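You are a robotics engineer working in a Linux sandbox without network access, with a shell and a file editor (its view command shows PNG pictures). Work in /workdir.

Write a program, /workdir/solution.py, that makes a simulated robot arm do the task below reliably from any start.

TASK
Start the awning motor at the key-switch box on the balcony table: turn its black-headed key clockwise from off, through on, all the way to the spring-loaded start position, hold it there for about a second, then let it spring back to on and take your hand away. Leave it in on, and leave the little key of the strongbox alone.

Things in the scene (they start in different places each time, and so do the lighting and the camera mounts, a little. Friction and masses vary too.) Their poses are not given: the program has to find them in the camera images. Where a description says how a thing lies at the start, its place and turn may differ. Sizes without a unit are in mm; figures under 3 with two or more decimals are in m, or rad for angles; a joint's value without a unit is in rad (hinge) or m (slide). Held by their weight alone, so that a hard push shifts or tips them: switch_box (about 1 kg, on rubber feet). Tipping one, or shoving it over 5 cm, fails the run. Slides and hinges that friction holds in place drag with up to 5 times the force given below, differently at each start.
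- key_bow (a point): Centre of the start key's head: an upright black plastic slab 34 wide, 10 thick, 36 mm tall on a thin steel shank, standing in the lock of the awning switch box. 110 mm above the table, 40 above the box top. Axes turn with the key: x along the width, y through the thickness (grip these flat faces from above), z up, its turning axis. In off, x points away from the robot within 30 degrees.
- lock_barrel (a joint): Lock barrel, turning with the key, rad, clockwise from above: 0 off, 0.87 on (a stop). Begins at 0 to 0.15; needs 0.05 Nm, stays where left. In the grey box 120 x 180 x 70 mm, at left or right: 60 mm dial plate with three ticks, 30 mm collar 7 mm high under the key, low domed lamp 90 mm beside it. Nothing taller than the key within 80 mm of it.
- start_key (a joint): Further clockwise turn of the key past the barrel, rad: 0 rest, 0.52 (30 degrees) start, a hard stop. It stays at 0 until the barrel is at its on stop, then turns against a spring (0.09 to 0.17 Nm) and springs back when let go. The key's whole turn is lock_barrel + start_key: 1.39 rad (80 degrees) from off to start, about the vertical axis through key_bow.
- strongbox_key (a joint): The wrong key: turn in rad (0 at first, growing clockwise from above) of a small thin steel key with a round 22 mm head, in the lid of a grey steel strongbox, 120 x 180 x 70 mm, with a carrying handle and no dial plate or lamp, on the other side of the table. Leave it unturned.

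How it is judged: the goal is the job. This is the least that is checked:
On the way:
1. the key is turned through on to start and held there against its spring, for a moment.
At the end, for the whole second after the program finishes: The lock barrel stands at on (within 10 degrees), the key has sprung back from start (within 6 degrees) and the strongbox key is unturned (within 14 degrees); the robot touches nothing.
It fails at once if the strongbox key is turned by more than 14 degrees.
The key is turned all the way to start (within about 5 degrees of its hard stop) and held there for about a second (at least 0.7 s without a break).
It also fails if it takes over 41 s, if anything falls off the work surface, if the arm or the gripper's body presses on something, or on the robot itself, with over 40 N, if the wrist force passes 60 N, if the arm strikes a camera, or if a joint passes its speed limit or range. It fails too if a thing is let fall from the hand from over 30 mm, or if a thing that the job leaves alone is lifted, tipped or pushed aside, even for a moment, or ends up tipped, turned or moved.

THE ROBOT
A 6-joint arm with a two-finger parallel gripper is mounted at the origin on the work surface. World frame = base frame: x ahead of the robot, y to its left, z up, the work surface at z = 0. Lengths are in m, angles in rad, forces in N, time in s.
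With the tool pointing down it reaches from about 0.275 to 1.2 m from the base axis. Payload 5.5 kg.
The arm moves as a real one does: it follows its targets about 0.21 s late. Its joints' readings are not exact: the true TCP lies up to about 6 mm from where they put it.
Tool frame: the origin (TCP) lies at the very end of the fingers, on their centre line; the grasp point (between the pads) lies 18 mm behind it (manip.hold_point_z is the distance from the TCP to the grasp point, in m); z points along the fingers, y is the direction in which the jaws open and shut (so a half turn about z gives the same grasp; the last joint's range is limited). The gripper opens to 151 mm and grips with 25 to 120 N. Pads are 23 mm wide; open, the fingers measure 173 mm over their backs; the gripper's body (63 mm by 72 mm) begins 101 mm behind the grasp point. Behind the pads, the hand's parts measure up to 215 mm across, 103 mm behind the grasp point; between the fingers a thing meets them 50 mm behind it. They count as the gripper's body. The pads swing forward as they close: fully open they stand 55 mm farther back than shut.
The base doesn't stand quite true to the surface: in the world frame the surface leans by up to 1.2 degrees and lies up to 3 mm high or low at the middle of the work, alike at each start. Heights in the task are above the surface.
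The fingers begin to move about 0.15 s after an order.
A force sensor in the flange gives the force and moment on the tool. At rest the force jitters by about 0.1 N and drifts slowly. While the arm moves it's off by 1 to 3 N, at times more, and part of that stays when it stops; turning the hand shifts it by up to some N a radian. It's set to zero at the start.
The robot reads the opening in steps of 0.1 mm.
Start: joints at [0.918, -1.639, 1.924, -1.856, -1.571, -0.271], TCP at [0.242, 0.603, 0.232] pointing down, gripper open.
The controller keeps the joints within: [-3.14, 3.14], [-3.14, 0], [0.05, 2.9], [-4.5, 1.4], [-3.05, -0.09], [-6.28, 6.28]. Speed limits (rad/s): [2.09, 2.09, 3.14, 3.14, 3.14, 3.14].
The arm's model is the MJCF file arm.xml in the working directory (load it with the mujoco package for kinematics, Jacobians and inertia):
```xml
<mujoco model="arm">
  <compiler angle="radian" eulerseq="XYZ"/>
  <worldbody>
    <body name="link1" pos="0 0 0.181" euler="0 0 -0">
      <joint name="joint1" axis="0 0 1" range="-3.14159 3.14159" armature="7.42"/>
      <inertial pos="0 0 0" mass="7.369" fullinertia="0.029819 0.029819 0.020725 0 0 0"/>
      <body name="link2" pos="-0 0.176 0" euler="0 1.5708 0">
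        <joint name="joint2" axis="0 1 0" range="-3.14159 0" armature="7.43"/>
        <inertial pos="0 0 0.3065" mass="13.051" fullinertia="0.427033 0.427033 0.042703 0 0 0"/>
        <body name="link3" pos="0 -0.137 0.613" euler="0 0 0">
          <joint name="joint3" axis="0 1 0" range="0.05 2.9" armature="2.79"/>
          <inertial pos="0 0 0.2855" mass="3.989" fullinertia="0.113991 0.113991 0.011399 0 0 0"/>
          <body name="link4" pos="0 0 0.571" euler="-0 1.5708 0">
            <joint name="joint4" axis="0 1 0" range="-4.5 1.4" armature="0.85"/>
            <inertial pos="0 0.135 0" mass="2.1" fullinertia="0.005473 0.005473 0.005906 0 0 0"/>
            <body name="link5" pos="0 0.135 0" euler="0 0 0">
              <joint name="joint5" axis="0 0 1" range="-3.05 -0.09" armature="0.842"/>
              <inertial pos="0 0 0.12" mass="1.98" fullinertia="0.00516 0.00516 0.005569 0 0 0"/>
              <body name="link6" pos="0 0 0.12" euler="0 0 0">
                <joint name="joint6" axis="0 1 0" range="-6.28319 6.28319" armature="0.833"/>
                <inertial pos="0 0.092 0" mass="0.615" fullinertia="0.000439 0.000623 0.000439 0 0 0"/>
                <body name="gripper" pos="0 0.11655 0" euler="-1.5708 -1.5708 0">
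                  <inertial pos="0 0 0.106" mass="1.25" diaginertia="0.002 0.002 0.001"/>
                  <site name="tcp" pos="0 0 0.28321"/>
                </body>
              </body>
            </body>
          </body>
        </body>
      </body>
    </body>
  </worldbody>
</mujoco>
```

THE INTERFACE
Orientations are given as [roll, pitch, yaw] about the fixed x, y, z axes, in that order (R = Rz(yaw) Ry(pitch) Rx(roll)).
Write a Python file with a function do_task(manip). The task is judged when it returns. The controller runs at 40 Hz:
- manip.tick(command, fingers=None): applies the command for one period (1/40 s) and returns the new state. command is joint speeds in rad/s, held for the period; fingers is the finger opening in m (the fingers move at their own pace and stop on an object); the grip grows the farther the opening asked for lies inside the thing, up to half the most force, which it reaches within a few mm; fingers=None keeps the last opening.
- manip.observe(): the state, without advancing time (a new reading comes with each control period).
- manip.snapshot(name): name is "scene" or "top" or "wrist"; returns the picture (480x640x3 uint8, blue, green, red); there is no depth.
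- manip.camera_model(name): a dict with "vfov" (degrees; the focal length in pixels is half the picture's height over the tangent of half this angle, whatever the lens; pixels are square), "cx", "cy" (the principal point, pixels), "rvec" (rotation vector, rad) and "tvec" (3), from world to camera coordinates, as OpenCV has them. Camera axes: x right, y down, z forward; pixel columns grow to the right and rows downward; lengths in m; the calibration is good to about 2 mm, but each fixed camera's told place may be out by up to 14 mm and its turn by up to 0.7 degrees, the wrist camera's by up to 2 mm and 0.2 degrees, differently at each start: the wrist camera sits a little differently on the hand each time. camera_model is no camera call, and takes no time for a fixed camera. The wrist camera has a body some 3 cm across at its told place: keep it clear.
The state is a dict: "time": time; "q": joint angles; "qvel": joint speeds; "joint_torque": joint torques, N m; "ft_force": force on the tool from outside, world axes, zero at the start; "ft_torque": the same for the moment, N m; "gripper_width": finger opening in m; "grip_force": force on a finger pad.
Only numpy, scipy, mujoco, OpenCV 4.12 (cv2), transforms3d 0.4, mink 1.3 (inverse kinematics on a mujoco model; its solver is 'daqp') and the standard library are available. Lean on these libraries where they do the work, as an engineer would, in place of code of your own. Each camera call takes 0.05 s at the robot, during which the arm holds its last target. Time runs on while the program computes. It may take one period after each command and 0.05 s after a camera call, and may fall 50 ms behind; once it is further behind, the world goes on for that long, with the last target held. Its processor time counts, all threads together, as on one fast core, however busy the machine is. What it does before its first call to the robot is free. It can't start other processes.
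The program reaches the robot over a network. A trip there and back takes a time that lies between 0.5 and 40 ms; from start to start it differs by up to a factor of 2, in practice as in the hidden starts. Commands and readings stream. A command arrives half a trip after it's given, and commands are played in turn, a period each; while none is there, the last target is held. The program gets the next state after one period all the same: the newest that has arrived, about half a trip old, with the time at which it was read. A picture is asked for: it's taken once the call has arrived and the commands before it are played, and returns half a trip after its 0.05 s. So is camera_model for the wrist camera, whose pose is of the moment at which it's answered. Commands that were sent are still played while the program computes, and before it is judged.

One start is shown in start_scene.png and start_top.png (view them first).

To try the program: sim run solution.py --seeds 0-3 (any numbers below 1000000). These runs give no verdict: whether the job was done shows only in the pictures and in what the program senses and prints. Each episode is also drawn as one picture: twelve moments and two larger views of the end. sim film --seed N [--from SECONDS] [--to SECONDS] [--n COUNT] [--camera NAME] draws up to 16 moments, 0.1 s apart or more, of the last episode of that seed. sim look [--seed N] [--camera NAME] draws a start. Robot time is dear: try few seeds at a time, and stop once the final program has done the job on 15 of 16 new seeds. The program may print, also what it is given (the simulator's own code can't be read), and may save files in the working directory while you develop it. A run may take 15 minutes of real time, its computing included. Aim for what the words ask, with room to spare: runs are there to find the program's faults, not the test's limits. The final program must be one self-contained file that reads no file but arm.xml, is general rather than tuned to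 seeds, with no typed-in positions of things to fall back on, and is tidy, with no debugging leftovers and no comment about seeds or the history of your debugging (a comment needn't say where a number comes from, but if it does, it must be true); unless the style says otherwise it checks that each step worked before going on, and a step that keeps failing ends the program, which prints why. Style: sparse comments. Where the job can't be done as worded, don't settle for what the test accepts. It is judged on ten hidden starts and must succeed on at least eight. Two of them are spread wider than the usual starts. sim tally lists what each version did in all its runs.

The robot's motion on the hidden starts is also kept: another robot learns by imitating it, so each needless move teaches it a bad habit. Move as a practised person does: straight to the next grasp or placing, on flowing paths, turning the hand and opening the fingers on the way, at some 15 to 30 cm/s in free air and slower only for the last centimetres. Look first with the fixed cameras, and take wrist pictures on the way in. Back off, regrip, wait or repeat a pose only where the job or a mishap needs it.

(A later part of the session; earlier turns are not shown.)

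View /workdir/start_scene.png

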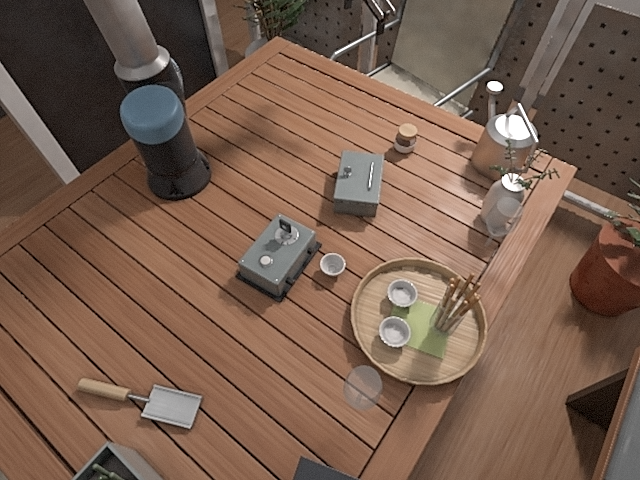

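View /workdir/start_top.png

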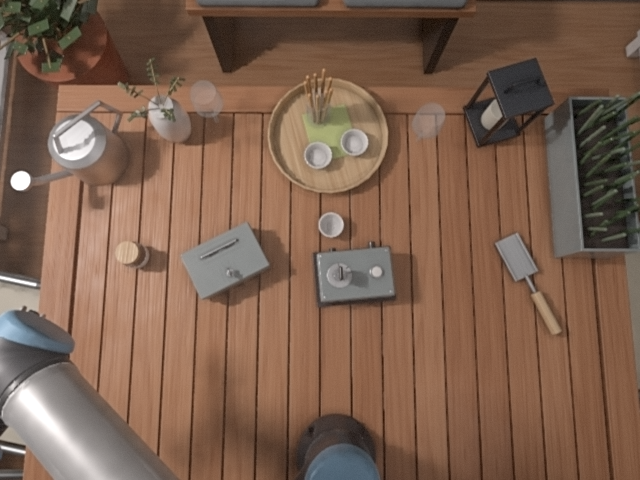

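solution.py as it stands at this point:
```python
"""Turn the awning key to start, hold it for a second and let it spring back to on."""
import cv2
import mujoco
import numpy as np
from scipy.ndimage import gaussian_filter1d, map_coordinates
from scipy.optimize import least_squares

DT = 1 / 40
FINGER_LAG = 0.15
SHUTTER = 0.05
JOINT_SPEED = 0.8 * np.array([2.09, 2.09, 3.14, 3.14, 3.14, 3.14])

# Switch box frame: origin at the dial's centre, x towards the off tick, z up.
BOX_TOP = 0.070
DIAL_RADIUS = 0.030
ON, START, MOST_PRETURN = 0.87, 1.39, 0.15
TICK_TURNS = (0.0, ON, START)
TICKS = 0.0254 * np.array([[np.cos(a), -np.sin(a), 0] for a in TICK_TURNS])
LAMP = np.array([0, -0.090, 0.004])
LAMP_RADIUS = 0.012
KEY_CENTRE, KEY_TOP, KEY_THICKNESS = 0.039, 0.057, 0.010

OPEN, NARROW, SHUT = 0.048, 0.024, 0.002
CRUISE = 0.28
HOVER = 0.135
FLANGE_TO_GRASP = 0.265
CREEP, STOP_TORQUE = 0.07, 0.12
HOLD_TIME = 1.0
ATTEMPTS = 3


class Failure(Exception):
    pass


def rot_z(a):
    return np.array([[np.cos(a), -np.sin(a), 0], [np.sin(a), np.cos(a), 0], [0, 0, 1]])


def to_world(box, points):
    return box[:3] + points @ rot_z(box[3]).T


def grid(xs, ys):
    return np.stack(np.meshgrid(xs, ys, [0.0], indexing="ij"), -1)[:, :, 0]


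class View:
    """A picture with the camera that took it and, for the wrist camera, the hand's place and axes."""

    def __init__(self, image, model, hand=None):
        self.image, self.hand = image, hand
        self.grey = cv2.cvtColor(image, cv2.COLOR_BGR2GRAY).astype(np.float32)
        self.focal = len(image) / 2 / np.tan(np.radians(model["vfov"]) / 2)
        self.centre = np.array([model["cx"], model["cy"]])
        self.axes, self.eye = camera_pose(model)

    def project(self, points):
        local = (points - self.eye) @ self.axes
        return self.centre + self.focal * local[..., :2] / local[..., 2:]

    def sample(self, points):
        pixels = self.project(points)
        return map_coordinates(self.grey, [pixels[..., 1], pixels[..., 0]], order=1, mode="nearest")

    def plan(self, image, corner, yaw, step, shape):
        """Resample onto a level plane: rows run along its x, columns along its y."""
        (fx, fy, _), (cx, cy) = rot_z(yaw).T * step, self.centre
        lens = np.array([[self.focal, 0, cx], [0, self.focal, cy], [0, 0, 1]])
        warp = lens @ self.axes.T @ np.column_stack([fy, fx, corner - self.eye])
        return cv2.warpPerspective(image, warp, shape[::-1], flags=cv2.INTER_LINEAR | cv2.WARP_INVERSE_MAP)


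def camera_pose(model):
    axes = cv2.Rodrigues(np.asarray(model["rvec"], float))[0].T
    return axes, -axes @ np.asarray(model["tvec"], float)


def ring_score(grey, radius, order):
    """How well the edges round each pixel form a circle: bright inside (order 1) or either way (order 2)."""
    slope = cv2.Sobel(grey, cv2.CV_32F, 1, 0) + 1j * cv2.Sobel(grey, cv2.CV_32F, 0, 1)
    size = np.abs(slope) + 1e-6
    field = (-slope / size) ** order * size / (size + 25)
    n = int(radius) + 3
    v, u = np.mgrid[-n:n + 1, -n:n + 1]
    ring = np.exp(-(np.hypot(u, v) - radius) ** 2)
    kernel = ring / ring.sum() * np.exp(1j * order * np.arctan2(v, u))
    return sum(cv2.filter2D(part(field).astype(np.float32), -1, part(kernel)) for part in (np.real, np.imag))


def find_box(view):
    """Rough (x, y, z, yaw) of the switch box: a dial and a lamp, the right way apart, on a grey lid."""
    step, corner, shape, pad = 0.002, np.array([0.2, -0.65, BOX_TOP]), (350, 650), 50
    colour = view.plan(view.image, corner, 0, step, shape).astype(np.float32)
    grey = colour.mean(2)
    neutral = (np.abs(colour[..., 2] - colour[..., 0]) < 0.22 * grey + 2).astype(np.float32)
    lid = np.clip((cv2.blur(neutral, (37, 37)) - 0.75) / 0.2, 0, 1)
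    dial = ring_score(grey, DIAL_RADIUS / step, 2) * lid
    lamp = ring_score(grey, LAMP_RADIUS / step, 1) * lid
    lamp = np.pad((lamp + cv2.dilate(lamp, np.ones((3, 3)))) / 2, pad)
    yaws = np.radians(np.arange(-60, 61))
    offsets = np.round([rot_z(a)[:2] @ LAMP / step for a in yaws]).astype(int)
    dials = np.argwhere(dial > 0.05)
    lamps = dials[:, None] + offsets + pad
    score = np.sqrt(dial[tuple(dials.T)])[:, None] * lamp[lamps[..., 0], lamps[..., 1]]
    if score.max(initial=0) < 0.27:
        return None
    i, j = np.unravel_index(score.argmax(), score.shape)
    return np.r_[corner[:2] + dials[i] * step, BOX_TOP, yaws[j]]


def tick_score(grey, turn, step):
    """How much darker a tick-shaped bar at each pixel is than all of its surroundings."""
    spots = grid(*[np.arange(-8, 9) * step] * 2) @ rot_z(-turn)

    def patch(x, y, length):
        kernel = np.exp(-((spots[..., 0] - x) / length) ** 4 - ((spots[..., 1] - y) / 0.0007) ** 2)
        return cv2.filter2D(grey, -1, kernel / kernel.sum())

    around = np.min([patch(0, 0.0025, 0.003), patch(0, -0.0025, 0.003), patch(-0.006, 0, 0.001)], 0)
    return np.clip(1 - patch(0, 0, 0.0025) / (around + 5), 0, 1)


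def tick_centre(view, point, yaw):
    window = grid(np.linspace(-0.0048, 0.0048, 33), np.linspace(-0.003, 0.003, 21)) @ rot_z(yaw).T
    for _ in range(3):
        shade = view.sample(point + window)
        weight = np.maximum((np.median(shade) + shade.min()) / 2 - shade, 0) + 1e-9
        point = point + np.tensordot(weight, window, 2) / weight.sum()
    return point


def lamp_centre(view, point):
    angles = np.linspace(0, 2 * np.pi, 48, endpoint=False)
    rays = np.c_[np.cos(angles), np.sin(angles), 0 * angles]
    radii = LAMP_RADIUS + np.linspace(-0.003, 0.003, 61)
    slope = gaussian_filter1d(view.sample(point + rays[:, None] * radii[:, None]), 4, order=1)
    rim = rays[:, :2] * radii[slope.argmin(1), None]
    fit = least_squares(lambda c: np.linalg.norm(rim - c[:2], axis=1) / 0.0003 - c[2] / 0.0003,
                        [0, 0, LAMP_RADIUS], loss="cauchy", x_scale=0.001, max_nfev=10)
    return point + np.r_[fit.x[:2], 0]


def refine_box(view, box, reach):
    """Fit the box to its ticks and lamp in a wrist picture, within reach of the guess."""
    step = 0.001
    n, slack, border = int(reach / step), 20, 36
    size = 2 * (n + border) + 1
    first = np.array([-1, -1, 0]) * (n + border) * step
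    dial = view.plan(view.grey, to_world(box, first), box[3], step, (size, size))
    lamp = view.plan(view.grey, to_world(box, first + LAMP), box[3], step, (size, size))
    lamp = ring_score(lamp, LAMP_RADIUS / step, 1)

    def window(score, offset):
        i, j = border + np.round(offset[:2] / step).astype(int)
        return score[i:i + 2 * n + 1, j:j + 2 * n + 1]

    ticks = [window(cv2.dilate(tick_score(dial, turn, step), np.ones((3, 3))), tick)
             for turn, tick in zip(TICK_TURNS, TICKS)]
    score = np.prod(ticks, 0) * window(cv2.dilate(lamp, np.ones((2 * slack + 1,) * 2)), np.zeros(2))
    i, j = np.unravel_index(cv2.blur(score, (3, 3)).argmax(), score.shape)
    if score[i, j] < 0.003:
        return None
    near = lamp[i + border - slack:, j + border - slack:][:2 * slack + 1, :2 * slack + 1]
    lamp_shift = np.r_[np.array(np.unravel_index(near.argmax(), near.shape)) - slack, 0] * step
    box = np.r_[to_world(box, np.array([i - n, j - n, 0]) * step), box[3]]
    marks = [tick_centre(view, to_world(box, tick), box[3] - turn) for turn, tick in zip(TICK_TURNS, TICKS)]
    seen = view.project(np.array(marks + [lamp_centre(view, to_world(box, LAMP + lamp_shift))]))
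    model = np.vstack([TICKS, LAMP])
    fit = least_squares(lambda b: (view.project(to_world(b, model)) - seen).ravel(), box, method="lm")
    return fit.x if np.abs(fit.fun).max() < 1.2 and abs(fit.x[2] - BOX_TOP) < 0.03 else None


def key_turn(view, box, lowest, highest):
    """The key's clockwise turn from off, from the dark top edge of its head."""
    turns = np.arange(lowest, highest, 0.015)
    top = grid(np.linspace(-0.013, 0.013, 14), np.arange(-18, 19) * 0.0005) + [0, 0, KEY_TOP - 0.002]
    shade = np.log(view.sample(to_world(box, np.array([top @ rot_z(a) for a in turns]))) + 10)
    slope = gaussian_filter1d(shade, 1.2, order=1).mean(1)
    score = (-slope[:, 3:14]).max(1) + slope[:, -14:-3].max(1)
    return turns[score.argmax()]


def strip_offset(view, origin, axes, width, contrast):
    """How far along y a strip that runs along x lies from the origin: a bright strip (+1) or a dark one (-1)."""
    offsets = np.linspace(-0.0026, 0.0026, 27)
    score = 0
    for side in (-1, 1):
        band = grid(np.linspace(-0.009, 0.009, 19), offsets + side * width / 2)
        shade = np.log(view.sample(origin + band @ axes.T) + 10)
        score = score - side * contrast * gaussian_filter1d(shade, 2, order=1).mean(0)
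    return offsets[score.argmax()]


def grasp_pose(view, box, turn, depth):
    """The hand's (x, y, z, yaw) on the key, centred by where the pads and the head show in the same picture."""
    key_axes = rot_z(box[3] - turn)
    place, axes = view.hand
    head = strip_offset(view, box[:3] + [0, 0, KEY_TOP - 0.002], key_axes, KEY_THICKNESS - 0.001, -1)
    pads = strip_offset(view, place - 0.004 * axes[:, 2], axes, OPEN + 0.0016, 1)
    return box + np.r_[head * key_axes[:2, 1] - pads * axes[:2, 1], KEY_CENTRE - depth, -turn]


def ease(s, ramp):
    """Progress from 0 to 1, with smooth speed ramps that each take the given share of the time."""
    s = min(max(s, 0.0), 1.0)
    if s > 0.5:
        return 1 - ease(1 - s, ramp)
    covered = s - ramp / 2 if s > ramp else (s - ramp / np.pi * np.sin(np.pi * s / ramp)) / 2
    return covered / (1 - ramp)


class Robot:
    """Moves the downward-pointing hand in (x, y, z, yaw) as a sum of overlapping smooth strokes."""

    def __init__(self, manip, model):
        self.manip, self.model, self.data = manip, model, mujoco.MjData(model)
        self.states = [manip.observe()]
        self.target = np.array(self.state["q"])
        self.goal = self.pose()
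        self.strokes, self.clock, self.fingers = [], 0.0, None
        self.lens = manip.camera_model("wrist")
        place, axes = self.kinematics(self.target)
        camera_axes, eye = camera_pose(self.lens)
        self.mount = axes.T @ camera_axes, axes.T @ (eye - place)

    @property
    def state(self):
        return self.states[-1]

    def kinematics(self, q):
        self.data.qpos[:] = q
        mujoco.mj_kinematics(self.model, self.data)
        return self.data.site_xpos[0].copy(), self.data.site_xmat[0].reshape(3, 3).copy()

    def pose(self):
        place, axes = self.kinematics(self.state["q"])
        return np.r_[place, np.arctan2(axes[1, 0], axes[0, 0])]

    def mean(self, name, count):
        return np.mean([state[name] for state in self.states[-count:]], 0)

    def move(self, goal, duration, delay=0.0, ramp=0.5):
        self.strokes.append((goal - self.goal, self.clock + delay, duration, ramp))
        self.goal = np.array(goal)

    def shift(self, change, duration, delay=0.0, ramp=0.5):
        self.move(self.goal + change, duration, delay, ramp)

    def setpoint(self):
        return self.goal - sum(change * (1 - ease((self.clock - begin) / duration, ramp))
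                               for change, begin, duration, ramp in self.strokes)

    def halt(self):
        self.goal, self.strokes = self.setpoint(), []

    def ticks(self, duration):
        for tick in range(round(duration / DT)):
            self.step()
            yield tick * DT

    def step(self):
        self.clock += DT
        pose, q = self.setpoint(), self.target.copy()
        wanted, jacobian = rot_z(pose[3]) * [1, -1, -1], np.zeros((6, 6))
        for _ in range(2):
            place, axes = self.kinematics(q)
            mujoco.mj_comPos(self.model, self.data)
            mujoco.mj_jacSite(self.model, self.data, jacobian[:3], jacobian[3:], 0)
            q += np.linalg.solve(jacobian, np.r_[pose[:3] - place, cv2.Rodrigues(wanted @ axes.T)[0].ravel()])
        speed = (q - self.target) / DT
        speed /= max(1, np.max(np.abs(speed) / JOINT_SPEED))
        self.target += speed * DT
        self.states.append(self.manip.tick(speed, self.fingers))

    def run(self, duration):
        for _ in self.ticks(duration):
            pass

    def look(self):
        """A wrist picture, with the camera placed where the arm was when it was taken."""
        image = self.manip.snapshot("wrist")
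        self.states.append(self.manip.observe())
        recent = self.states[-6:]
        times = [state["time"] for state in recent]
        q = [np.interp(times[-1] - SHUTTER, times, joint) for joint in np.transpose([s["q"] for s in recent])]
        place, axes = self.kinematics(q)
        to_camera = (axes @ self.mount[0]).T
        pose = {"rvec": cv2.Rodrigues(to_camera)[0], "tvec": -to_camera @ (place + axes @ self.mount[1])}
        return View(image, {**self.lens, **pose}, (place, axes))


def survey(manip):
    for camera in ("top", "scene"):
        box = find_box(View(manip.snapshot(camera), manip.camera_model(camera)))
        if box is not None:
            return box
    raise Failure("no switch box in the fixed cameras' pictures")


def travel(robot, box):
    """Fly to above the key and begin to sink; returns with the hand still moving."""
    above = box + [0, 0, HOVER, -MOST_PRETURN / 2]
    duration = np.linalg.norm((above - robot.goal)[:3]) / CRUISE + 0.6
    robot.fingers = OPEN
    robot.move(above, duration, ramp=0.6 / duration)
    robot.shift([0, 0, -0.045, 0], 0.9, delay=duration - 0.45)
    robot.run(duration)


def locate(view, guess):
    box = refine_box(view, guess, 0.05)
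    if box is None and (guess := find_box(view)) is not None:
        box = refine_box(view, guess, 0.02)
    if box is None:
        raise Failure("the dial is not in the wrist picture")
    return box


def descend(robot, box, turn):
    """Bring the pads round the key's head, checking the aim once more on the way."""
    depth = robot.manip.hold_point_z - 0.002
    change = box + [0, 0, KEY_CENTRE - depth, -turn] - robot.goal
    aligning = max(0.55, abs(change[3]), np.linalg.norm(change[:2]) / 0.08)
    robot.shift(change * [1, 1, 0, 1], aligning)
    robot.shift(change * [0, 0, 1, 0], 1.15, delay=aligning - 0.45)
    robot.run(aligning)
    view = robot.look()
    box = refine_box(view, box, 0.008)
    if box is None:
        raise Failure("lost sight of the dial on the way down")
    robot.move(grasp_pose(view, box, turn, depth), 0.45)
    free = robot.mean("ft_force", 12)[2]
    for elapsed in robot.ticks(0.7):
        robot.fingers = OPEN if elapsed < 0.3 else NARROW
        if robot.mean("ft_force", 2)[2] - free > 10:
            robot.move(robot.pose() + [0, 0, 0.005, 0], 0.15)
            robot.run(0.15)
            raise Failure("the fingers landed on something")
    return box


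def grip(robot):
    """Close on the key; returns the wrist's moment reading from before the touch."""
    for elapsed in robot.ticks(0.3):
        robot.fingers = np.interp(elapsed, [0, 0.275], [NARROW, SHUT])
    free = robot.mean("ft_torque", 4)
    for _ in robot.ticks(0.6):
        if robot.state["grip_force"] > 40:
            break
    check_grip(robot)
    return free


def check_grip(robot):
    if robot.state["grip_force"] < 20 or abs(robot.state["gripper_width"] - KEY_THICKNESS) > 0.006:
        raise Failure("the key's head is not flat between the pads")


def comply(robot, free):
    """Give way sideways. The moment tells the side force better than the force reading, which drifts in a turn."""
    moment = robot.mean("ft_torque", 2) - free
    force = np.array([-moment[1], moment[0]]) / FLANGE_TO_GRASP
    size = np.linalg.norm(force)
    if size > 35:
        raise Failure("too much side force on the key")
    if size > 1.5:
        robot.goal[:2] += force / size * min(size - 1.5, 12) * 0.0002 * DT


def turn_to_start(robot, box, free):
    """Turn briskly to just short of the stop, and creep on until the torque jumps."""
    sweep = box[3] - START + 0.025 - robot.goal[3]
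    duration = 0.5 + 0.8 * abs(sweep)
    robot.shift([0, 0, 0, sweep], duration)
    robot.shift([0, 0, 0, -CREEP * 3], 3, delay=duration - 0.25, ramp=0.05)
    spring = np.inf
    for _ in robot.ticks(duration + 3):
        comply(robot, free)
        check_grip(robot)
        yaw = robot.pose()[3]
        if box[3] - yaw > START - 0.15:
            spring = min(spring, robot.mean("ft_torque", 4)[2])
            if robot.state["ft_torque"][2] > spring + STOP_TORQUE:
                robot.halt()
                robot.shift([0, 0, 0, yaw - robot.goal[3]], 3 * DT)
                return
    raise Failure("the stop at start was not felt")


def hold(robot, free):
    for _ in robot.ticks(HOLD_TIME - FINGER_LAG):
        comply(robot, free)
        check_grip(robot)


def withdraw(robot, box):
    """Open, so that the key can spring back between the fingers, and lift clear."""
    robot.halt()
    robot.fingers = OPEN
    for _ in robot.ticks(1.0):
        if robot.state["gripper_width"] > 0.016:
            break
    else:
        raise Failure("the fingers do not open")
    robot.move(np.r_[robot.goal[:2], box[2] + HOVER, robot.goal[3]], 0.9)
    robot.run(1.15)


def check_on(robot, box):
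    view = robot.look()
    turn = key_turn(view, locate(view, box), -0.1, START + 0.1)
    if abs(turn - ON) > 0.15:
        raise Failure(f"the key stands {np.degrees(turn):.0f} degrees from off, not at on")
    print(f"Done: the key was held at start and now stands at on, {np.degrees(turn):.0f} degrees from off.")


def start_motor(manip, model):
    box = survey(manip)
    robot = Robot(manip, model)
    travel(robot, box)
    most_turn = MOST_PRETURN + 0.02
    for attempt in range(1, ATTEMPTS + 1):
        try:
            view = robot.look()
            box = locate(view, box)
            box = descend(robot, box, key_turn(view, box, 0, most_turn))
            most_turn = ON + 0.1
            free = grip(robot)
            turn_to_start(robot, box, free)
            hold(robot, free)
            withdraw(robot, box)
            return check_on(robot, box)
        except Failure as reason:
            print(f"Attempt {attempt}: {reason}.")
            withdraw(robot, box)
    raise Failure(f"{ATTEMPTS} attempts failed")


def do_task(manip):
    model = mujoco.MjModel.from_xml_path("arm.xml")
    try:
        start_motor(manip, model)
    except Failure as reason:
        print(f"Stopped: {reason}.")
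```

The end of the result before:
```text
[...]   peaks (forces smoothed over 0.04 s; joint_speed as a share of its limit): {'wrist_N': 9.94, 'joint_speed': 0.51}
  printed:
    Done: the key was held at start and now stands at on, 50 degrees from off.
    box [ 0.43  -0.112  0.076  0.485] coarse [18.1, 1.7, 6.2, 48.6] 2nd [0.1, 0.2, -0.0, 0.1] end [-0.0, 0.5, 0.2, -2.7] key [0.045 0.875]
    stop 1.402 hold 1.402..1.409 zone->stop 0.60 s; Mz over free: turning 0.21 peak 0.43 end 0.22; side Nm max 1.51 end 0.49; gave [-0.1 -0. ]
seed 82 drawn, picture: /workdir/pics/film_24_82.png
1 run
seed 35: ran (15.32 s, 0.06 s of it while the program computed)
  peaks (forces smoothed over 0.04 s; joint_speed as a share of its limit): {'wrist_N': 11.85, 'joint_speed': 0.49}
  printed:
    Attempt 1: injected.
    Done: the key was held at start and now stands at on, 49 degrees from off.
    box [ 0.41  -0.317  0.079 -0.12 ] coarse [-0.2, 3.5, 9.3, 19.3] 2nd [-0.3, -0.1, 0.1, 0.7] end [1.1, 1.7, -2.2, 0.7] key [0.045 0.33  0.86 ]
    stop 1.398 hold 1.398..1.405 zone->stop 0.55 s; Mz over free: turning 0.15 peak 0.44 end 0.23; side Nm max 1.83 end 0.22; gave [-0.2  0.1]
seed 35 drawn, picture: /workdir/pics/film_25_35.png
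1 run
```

```bash
cd /workdir; python - <<'E'
s=open('solution.py').read()
s=s.replace('''        (fx, fy, _), (cx, cy) = rot_z(yaw).T * step, self.centre
        lens = np.array([[self.focal, 0, cx], [0, self.focal, cy], [0, 0, 1]])
        warp = lens @ self.axes.T @ np.column_stack([fy, fx, corner - self.eye])''','''        row, column, _ = rot_z(yaw).T * step
        lens = np.array([[self.focal, 0, self.centre[0]], [0, self.focal, self.centre[1]], [0, 0, 1]])
        warp = lens @ self.axes.T @ np.column_stack([column, row, corner - self.eye])''')
s=s.replace("np.linalg.norm(rim - c[:2], axis=1) / 0.0003 - c[2] / 0.0003","(np.linalg.norm(rim - c[:2], axis=1) - c[2]) / 0.0003")
s=s.replace("            return check_on(robot, box)\n","            check_on(robot, box)\n            return\n")
open('solution.py','w').write(s)
E
sed -n '1,35p;175,420p' solution.py; sim run solution.py --seeds 1000-1007
```

```text
"""Turn the awning key to start, hold it for a second and let it spring back to on."""
import cv2
import mujoco
import numpy as np
from scipy.ndimage import gaussian_filter1d, map_coordinates
from scipy.optimize import least_squares

DT = 1 / 40
FINGER_LAG = 0.15
SHUTTER = 0.05
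JOINT_SPEED = 0.8 * np.array([2.09, 2.09, 3.14, 3.14, 3.14, 3.14])

# Switch box frame: origin at the dial's centre, x towards the off tick, z up.
BOX_TOP = 0.070
DIAL_RADIUS = 0.030
ON, START, MOST_PRETURN = 0.87, 1.39, 0.15
TICK_TURNS = (0.0, ON, START)
TICKS = 0.0254 * np.array([[np.cos(a), -np.sin(a), 0] for a in TICK_TURNS])
LAMP = np.array([0, -0.090, 0.004])
LAMP_RADIUS = 0.012
KEY_CENTRE, KEY_TOP, KEY_THICKNESS = 0.039, 0.057, 0.010

OPEN, NARROW, SHUT = 0.048, 0.024, 0.002
CRUISE = 0.28
HOVER = 0.135
FLANGE_TO_GRASP = 0.265
CREEP, STOP_TORQUE = 0.07, 0.12
HOLD_TIME = 1.0
ATTEMPTS = 3


class Failure(Exception):
    pass


    """The key's clockwise turn from off, from the dark top edge of its head."""
    turns = np.arange(lowest, highest, 0.015)
    top = grid(np.linspace(-0.013, 0.013, 14), np.arange(-18, 19) * 0.0005) + [0, 0, KEY_TOP - 0.002]
    shade = np.log(view.sample(to_world(box, np.array([top @ rot_z(a) for a in turns]))) + 10)
    slope = gaussian_filter1d(shade, 1.2, order=1).mean(1)
    score = (-slope[:, 3:14]).max(1) + slope[:, -14:-3].max(1)
    return turns[score.argmax()]


def strip_offset(view, origin, axes, width, contrast):
    """How far along y a strip that runs along x lies from the origin: a bright strip (+1) or a dark one (-1)."""
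    offsets = np.linspace(-0.0026, 0.0026, 27)
    score = 0
    for side in (-1, 1):
        band = grid(np.linspace(-0.009, 0.009, 19), offsets + side * width / 2)
        shade = np.log(view.sample(origin + band @ axes.T) + 10)
        score = score - side * contrast * gaussian_filter1d(shade, 2, order=1).mean(0)
    return offsets[score.argmax()]


def grasp_pose(view, box, turn, depth):
    """The hand's (x, y, z, yaw) on the key, centred by where the pads and the head show in the same picture."""
    key_axes = rot_z(box[3] - turn)
    place, axes = view.hand
    head = strip_offset(view, box[:3] + [0, 0, KEY_TOP - 0.002], key_axes, KEY_THICKNESS - 0.001, -1)
    pads = strip_offset(view, place - 0.004 * axes[:, 2], axes, OPEN + 0.0016, 1)
    return box + np.r_[head * key_axes[:2, 1] - pads * axes[:2, 1], KEY_CENTRE - depth, -turn]


def ease(s, ramp):
    """Progress from 0 to 1, with smooth speed ramps that each take the given share of the time."""
    s = min(max(s, 0.0), 1.0)
    if s > 0.5:
        return 1 - ease(1 - s, ramp)
    covered = s - ramp / 2 if s > ramp else (s - ramp / np.pi * np.sin(np.pi * s / ramp)) / 2
    return covered / (1 - ramp)


class Robot:
    """Moves the downward-pointing hand in (x, y, z, yaw) as a sum of overlapping smooth strokes."""

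    def __init__(self, manip, model):
        self.manip, self.model, self.data = manip, model, mujoco.MjData(model)
        self.states = [manip.observe()]
        self.target = np.array(self.state["q"])
        self.goal = self.pose()
        self.strokes, self.clock, self.fingers = [], 0.0, None
        self.lens = manip.camera_model("wrist")
        place, axes = self.kinematics(self.target)
        camera_axes, eye = camera_pose(self.lens)
        self.mount = axes.T @ camera_axes, axes.T @ (eye - place)

    @property
    def state(self):
        return self.states[-1]

    def kinematics(self, q):
        self.data.qpos[:] = q
        mujoco.mj_kinematics(self.model, self.data)
        return self.data.site_xpos[0].copy(), self.data.site_xmat[0].reshape(3, 3).copy()

    def pose(self):
        place, axes = self.kinematics(self.state["q"])
        return np.r_[place, np.arctan2(axes[1, 0], axes[0, 0])]

    def mean(self, name, count):
        return np.mean([state[name] for state in self.states[-count:]], 0)

    def move(self, goal, duration, delay=0.0, ramp=0.5):
        self.strokes.append((goal - self.goal, self.clock + delay, duration, ramp))
        self.goal = np.array(goal)

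    def shift(self, change, duration, delay=0.0, ramp=0.5):
        self.move(self.goal + change, duration, delay, ramp)

    def setpoint(self):
        return self.goal - sum(change * (1 - ease((self.clock - begin) / duration, ramp))
                               for change, begin, duration, ramp in self.strokes)

    def halt(self):
        self.goal, self.strokes = self.setpoint(), []

    def ticks(self, duration):
        for tick in range(round(duration / DT)):
            self.step()
            yield tick * DT

    def step(self):
        self.clock += DT
        pose, q = self.setpoint(), self.target.copy()
        wanted, jacobian = rot_z(pose[3]) * [1, -1, -1], np.zeros((6, 6))
        for _ in range(2):
            place, axes = self.kinematics(q)
            mujoco.mj_comPos(self.model, self.data)
            mujoco.mj_jacSite(self.model, self.data, jacobian[:3], jacobian[3:], 0)
            q += np.linalg.solve(jacobian, np.r_[pose[:3] - place, cv2.Rodrigues(wanted @ axes.T)[0].ravel()])
        speed = (q - self.target) / DT
        speed /= max(1, np.max(np.abs(speed) / JOINT_SPEED))
        self.target += speed * DT
        self.states.append(self.manip.tick(speed, self.fingers))

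    def run(self, duration):
        for _ in self.ticks(duration):
            pass

    def look(self):
        """A wrist picture, with the camera placed where the arm was when it was taken."""
        image = self.manip.snapshot("wrist")
        self.states.append(self.manip.observe())
        recent = self.states[-6:]
        times = [state["time"] for state in recent]
        q = [np.interp(times[-1] - SHUTTER, times, joint) for joint in np.transpose([s["q"] for s in recent])]
        place, axes = self.kinematics(q)
        to_camera = (axes @ self.mount[0]).T
        pose = {"rvec": cv2.Rodrigues(to_camera)[0], "tvec": -to_camera @ (place + axes @ self.mount[1])}
        return View(image, {**self.lens, **pose}, (place, axes))


def survey(manip):
    for camera in ("top", "scene"):
        box = find_box(View(manip.snapshot(camera), manip.camera_model(camera)))
        if box is not None:
            return box
    raise Failure("no switch box in the fixed cameras' pictures")


def travel(robot, box):
    """Fly to above the key and begin to sink; returns with the hand still moving."""
    above = box + [0, 0, HOVER, -MOST_PRETURN / 2]
    duration = np.linalg.norm((above - robot.goal)[:3]) / CRUISE + 0.6
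    robot.fingers = OPEN
    robot.move(above, duration, ramp=0.6 / duration)
    robot.shift([0, 0, -0.045, 0], 0.9, delay=duration - 0.45)
    robot.run(duration)


def locate(view, guess):
    box = refine_box(view, guess, 0.05)
    if box is None and (guess := find_box(view)) is not None:
        box = refine_box(view, guess, 0.02)
    if box is None:
        raise Failure("the dial is not in the wrist picture")
    return box


def descend(robot, box, turn):
    """Bring the pads round the key's head, checking the aim once more on the way."""
    depth = robot.manip.hold_point_z - 0.002
    change = box + [0, 0, KEY_CENTRE - depth, -turn] - robot.goal
    aligning = max(0.55, abs(change[3]), np.linalg.norm(change[:2]) / 0.08)
    robot.shift(change * [1, 1, 0, 1], aligning)
    robot.shift(change * [0, 0, 1, 0], 1.15, delay=aligning - 0.45)
    robot.run(aligning)
    view = robot.look()
    box = refine_box(view, box, 0.008)
    if box is None:
        raise Failure("lost sight of the dial on the way down")
    robot.move(grasp_pose(view, box, turn, depth), 0.45)
    free = robot.mean("ft_force", 12)[2]
    for elapsed in robot.ticks(0.7):
        robot.fingers = OPEN if elapsed < 0.3 else NARROW
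        if robot.mean("ft_force", 2)[2] - free > 10:
            robot.move(robot.pose() + [0, 0, 0.005, 0], 0.15)
            robot.run(0.15)
            raise Failure("the fingers landed on something")
    return box


def grip(robot):
    """Close on the key; returns the wrist's moment reading from before the touch."""
    for elapsed in robot.ticks(0.3):
        robot.fingers = np.interp(elapsed, [0, 0.275], [NARROW, SHUT])
    free = robot.mean("ft_torque", 4)
    for _ in robot.ticks(0.6):
        if robot.state["grip_force"] > 40:
            break
    check_grip(robot)
    return free


def check_grip(robot):
    if robot.state["grip_force"] < 20 or abs(robot.state["gripper_width"] - KEY_THICKNESS) > 0.006:
        raise Failure("the key's head is not flat between the pads")


def comply(robot, free):
    """Give way sideways. The moment tells the side force better than the force reading, which drifts in a turn."""
    moment = robot.mean("ft_torque", 2) - free
    force = np.array([-moment[1], moment[0]]) / FLANGE_TO_GRASP
    size = np.linalg.norm(force)
    if size > 35:
        raise Failure("too much side force on the key")
    if size > 1.5:
        robot.goal[:2] += force / size * min(size - 1.5, 12) * 0.0002 * DT


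def turn_to_start(robot, box, free):
    """Turn briskly to just short of the stop, and creep on until the torque jumps."""
    sweep = box[3] - START + 0.025 - robot.goal[3]
    duration = 0.5 + 0.8 * abs(sweep)
    robot.shift([0, 0, 0, sweep], duration)
    robot.shift([0, 0, 0, -CREEP * 3], 3, delay=duration - 0.25, ramp=0.05)
    spring = np.inf
    for _ in robot.ticks(duration + 3):
        comply(robot, free)
        check_grip(robot)
        yaw = robot.pose()[3]
        if box[3] - yaw > START - 0.15:
            spring = min(spring, robot.mean("ft_torque", 4)[2])
            if robot.state["ft_torque"][2] > spring + STOP_TORQUE:
                robot.halt()
                robot.shift([0, 0, 0, yaw - robot.goal[3]], 3 * DT)
                return
    raise Failure("the stop at start was not felt")


def hold(robot, free):
    for _ in robot.ticks(HOLD_TIME - FINGER_LAG):
        comply(robot, free)
        check_grip(robot)


def withdraw(robot, box):
    """Open, so that the key can spring back between the fingers, and lift clear."""
    robot.halt()
    robot.fingers = OPEN
    for _ in robot.ticks(1.0):
        if robot.state["gripper_width"] > 0.016:
            break
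    else:
        raise Failure("the fingers do not open")
    robot.move(np.r_[robot.goal[:2], box[2] + HOVER, robot.goal[3]], 0.9)
    robot.run(1.15)


def check_on(robot, box):
    view = robot.look()
    turn = key_turn(view, locate(view, box), -0.1, START + 0.1)
    if abs(turn - ON) > 0.15:
        raise Failure(f"the key stands {np.degrees(turn):.0f} degrees from off, not at on")
    print(f"Done: the key was held at start and now stands at on, {np.degrees(turn):.0f} degrees from off.")


def start_motor(manip, model):
    box = survey(manip)
    robot = Robot(manip, model)
seed 1000: ran (11.15 s, 0.08 s of it while the program computed)
  peaks (forces smoothed over 0.04 s; joint_speed as a share of its limit): {'wrist_N': 10.65, 'joint_speed': 0.51}
  printed:
    Done: the key was held at start and now stands at on, 49 degrees from off.
seed 1001: ran (9.82 s, 0.08 s of it while the program computed)
  peaks (forces smoothed over 0.04 s; joint_speed as a share of its limit): {'wrist_N': 13.25, 'joint_speed': 0.5}
  printed:
    Done: the key was held at start and now stands at on, 50 degrees from off.
seed 1002: ran (11.12 s, 0.08 s of it while the program computed)
  peaks (forces smoothed over 0.04 s; joint_speed as a share of its limit): {'wrist_N': 10.83, 'joint_speed': 0.5}
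  printed:
    Done: the key was held at start and now stands at on, 50 degrees from off.
seed 1003: ran (9.37 s, 0.08 s of it while the program computed)
  peaks (forces smoothed over 0.04 s; joint_speed as a share of its limit): {'wrist_N': 12.43, 'joint_speed': 0.5}
  printed:
    Done: the key was held at start and now stands at on, 50 degrees from off.
seed 1004: ran (9.79 s, 0.05 s of it while the program computed)
  peaks (forces smoothed over 0.04 s; joint_speed as a share of its limit): {'wrist_N': 16.07, 'joint_speed': 0.5}
  printed:
    Done: the key was held at start and now stands at on, 50 degrees from off.
seed 1005: ran (9.52 s, 0.06 s of it while the program computed)
  peaks (forces smoothed over 0.04 s; joint_speed as a share of its limit): {'wrist_N': 18.46, 'joint_speed': 0.51}
  printed:
    Done: the key was held at start and now stands at on, 49 degrees from off.
seed 1006: ran (11.47 s, 0.05 s of it while the program computed)
  peaks (forces smoothed over 0.04 s; joint_speed as a share of its limit): {'wrist_N': 12.86, 'joint_speed': 0.5}
  printed:
    Done: the key was held at start and now stands at on, 49 degrees from off.
seed 1007: ran (11.04 s, 0.05 s of it while the program computed)
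  peaks (forces smoothed over 0.04 s; joint_speed as a share of its limit): {'wrist_N': 15.26, 'joint_speed': 0.49}
  printed:
    Done: the key was held at start and now stands at on, 50 degrees from off.
seed 1000 drawn, picture: /workdir/pics/film_33_1000.png
seed 1001 drawn, picture: /workdir/pics/film_33_1001.png
seed 1002 drawn, picture: /workdir/pics/film_33_1002.png
seed 1003 drawn, picture: /workdir/pics/film_33_1003.png
seed 1004 drawn, picture: /workdir/pics/film_33_1004.png
seed 1005 drawn, picture: /workdir/pics/film_33_1005.png
seed 1006 drawn, picture: /workdir/pics/film_33_1006.png
seed 1007 drawn, picture: /workdir/pics/film_33_1007.png
8 run
```

```bash
cd /workdir; sim run solution.py --seeds 1008-1015 | grep -v drawn; sim tally | tail -4; python - <<'E'
import cv2,glob,numpy as np
I=[cv2.imread(glob.glob(f'pics/film_*_{s}.png')[0]) for s in range(1000,1016)]
T=[np.hstack([cv2.resize(i[675:975,180:440],None,fx=.9,fy=.9),cv2.resize(i[675:,600:],(360,270))]) for i in I]+[np.zeros((270,594,3),np.uint8)]*2
cv2.imwrite('m.png',np.vstack([np.hstack(T[i:i+3]) for i in range(0,18,3)]))
E
sim film --seed 1005 --from 3.2 --to 8 --n 16 --camera wrist
```

View /workdir/m.png

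```text
seed 1008: ran (11.19 s, 0.07 s of it while the program computed)
  peaks (forces smoothed over 0.04 s; joint_speed as a share of its limit): {'wrist_N': 8.32, 'joint_speed': 0.49}
  printed:
    Done: the key was held at start and now stands at on, 50 degrees from off.
seed 1009: ran (9.95 s, 0.08 s of it while the program computed)
  peaks (forces smoothed over 0.04 s; joint_speed as a share of its limit): {'wrist_N': 11.72, 'joint_speed': 0.51}
  printed:
    Done: the key was held at start and now stands at on, 49 degrees from off.
seed 1010: ran (11.15 s, 0.08 s of it while the program computed)
  peaks (forces smoothed over 0.04 s; joint_speed as a share of its limit): {'wrist_N': 8.99, 'joint_speed': 0.5}
  printed:
    Done: the key was held at start and now stands at on, 50 degrees from off.
seed 1011: ran (11.42 s, 0.08 s of it while the program computed)
  peaks (forces smoothed over 0.04 s; joint_speed as a share of its limit): {'wrist_N': 13.15, 'joint_speed': 0.51}
  printed:
    Done: the key was held at start and now stands at on, 49 degrees from off.
seed 1012: ran (9.55 s, 0.05 s of it while the program computed)
  peaks (forces smoothed over 0.04 s; joint_speed as a share of its limit): {'wrist_N': 12.37, 'joint_speed': 0.5}
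  printed:
    Done: the key was held at start and now stands at on, 49 degrees from off.
seed 1013: ran (11.07 s, 0.06 s of it while the program computed)
  peaks (forces smoothed over 0.04 s; joint_speed as a share of its limit): {'wrist_N': 8.42, 'joint_speed': 0.51}
  printed:
    Done: the key was held at start and now stands at on, 50 degrees from off.
seed 1014: ran (11.28 s, 0.07 s of it while the program computed)
  peaks (forces smoothed over 0.04 s; joint_speed as a share of its limit): {'wrist_N': 12.13, 'joint_speed': 0.51}
  printed:
    Done: the key was held at start and now stands at on, 50 degrees from off.
seed 1015: ran (10.74 s, 0.05 s of it while the program computed)
  peaks (forces smoothed over 0.04 s; joint_speed as a share of its limit): {'wrist_N': 10.8, 'joint_speed': 0.51}
  printed:
    Done: the key was held at start and now stands at on, 49 degrees from off.
8 run
version 5, dev.py: 6 runs, on seeds 14,16,35,44,82,84; peak wrist force 25 N, highest fall 0 mm, largest shift of a thing to be left alone 0 mm
version 6, dev.py: 2 runs, on seeds 14,82; peak wrist force 10 N, highest fall 0 mm, largest shift of a thing to be left alone 0 mm
version 7, dev2.py: 1 runs, on seeds 35; peak wrist force 12 N, highest fall 0 mm, largest shift of a thing to be left alone 0 mm
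version 8, solution.py as it stands: 16 runs, on seeds 1000-1015; peak wrist force 18 N, highest fall 0 mm, largest shift of a thing to be left alone 0 mm
picture: /workdir/pics/part_0_1005.png
```

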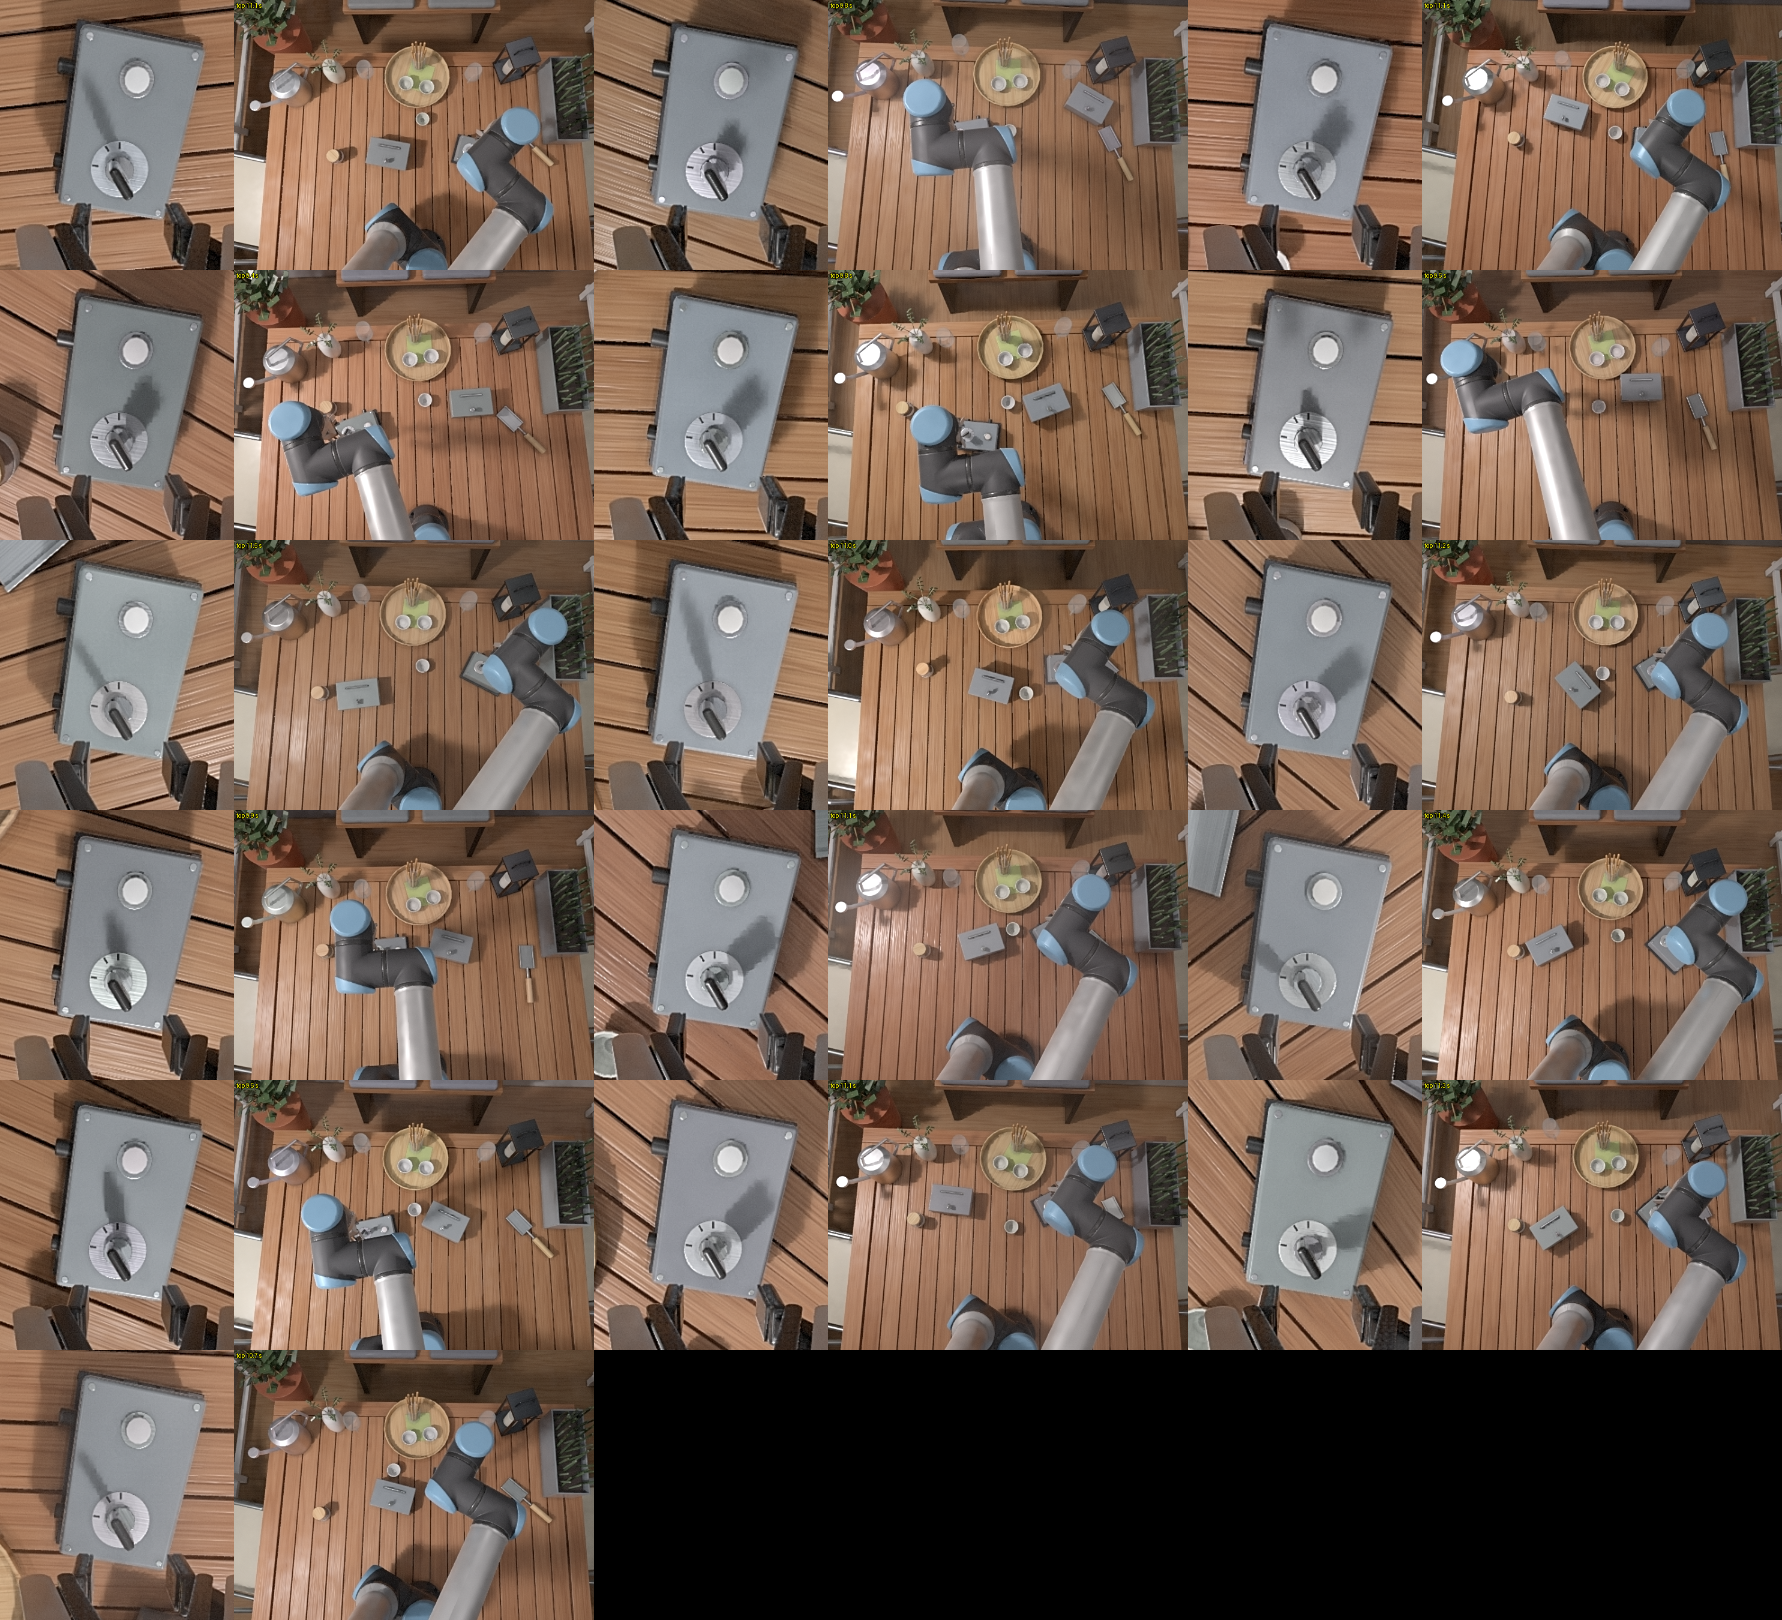

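View /workdir/pics/part_0_1005.png

```bash
cd /workdir; rm -rf t*.py dev*.py ex.py coarse.py grab.py m.png m2.png d __pycache__; ls; tail -32 solution.py
```

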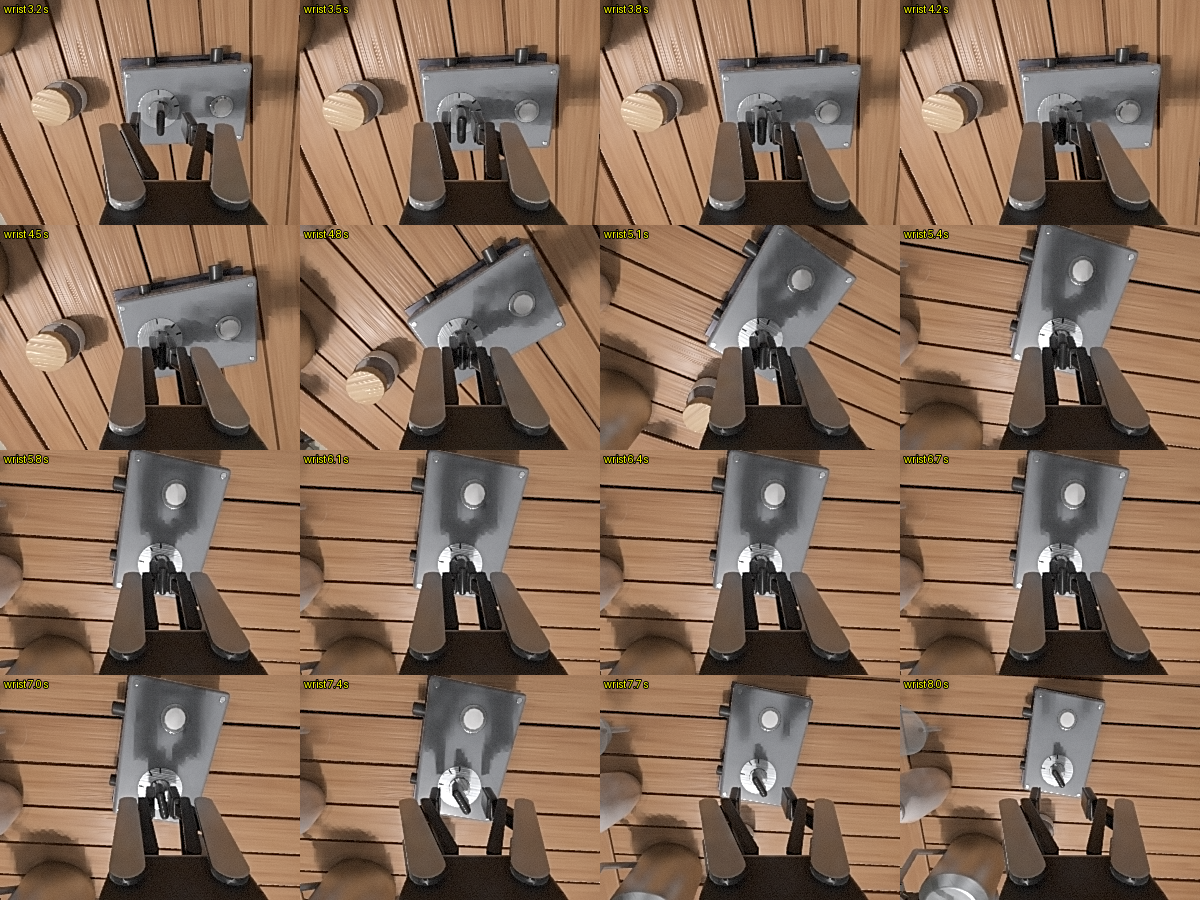

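```text
arm.xml
pics
solution.py
start_scene.png
start_top.png
    print(f"Done: the key was held at start and now stands at on, {np.degrees(turn):.0f} degrees from off.")


def start_motor(manip, model):
    box = survey(manip)
    robot = Robot(manip, model)
    travel(robot, box)
    most_turn = MOST_PRETURN + 0.02
    for attempt in range(1, ATTEMPTS + 1):
        try:
            view = robot.look()
            box = locate(view, box)
            box = descend(robot, box, key_turn(view, box, 0, most_turn))
            most_turn = ON + 0.1
            free = grip(robot)
            turn_to_start(robot, box, free)
            hold(robot, free)
            withdraw(robot, box)
            check_on(robot, box)
            return
        except Failure as reason:
            print(f"Attempt {attempt}: {reason}.")
            withdraw(robot, box)
    raise Failure(f"{ATTEMPTS} attempts failed")


def do_task(manip):
    model = mujoco.MjModel.from_xml_path("arm.xml")
    try:
        start_motor(manip, model)
    except Failure as reason:
        print(f"Stopped: {reason}.")
```

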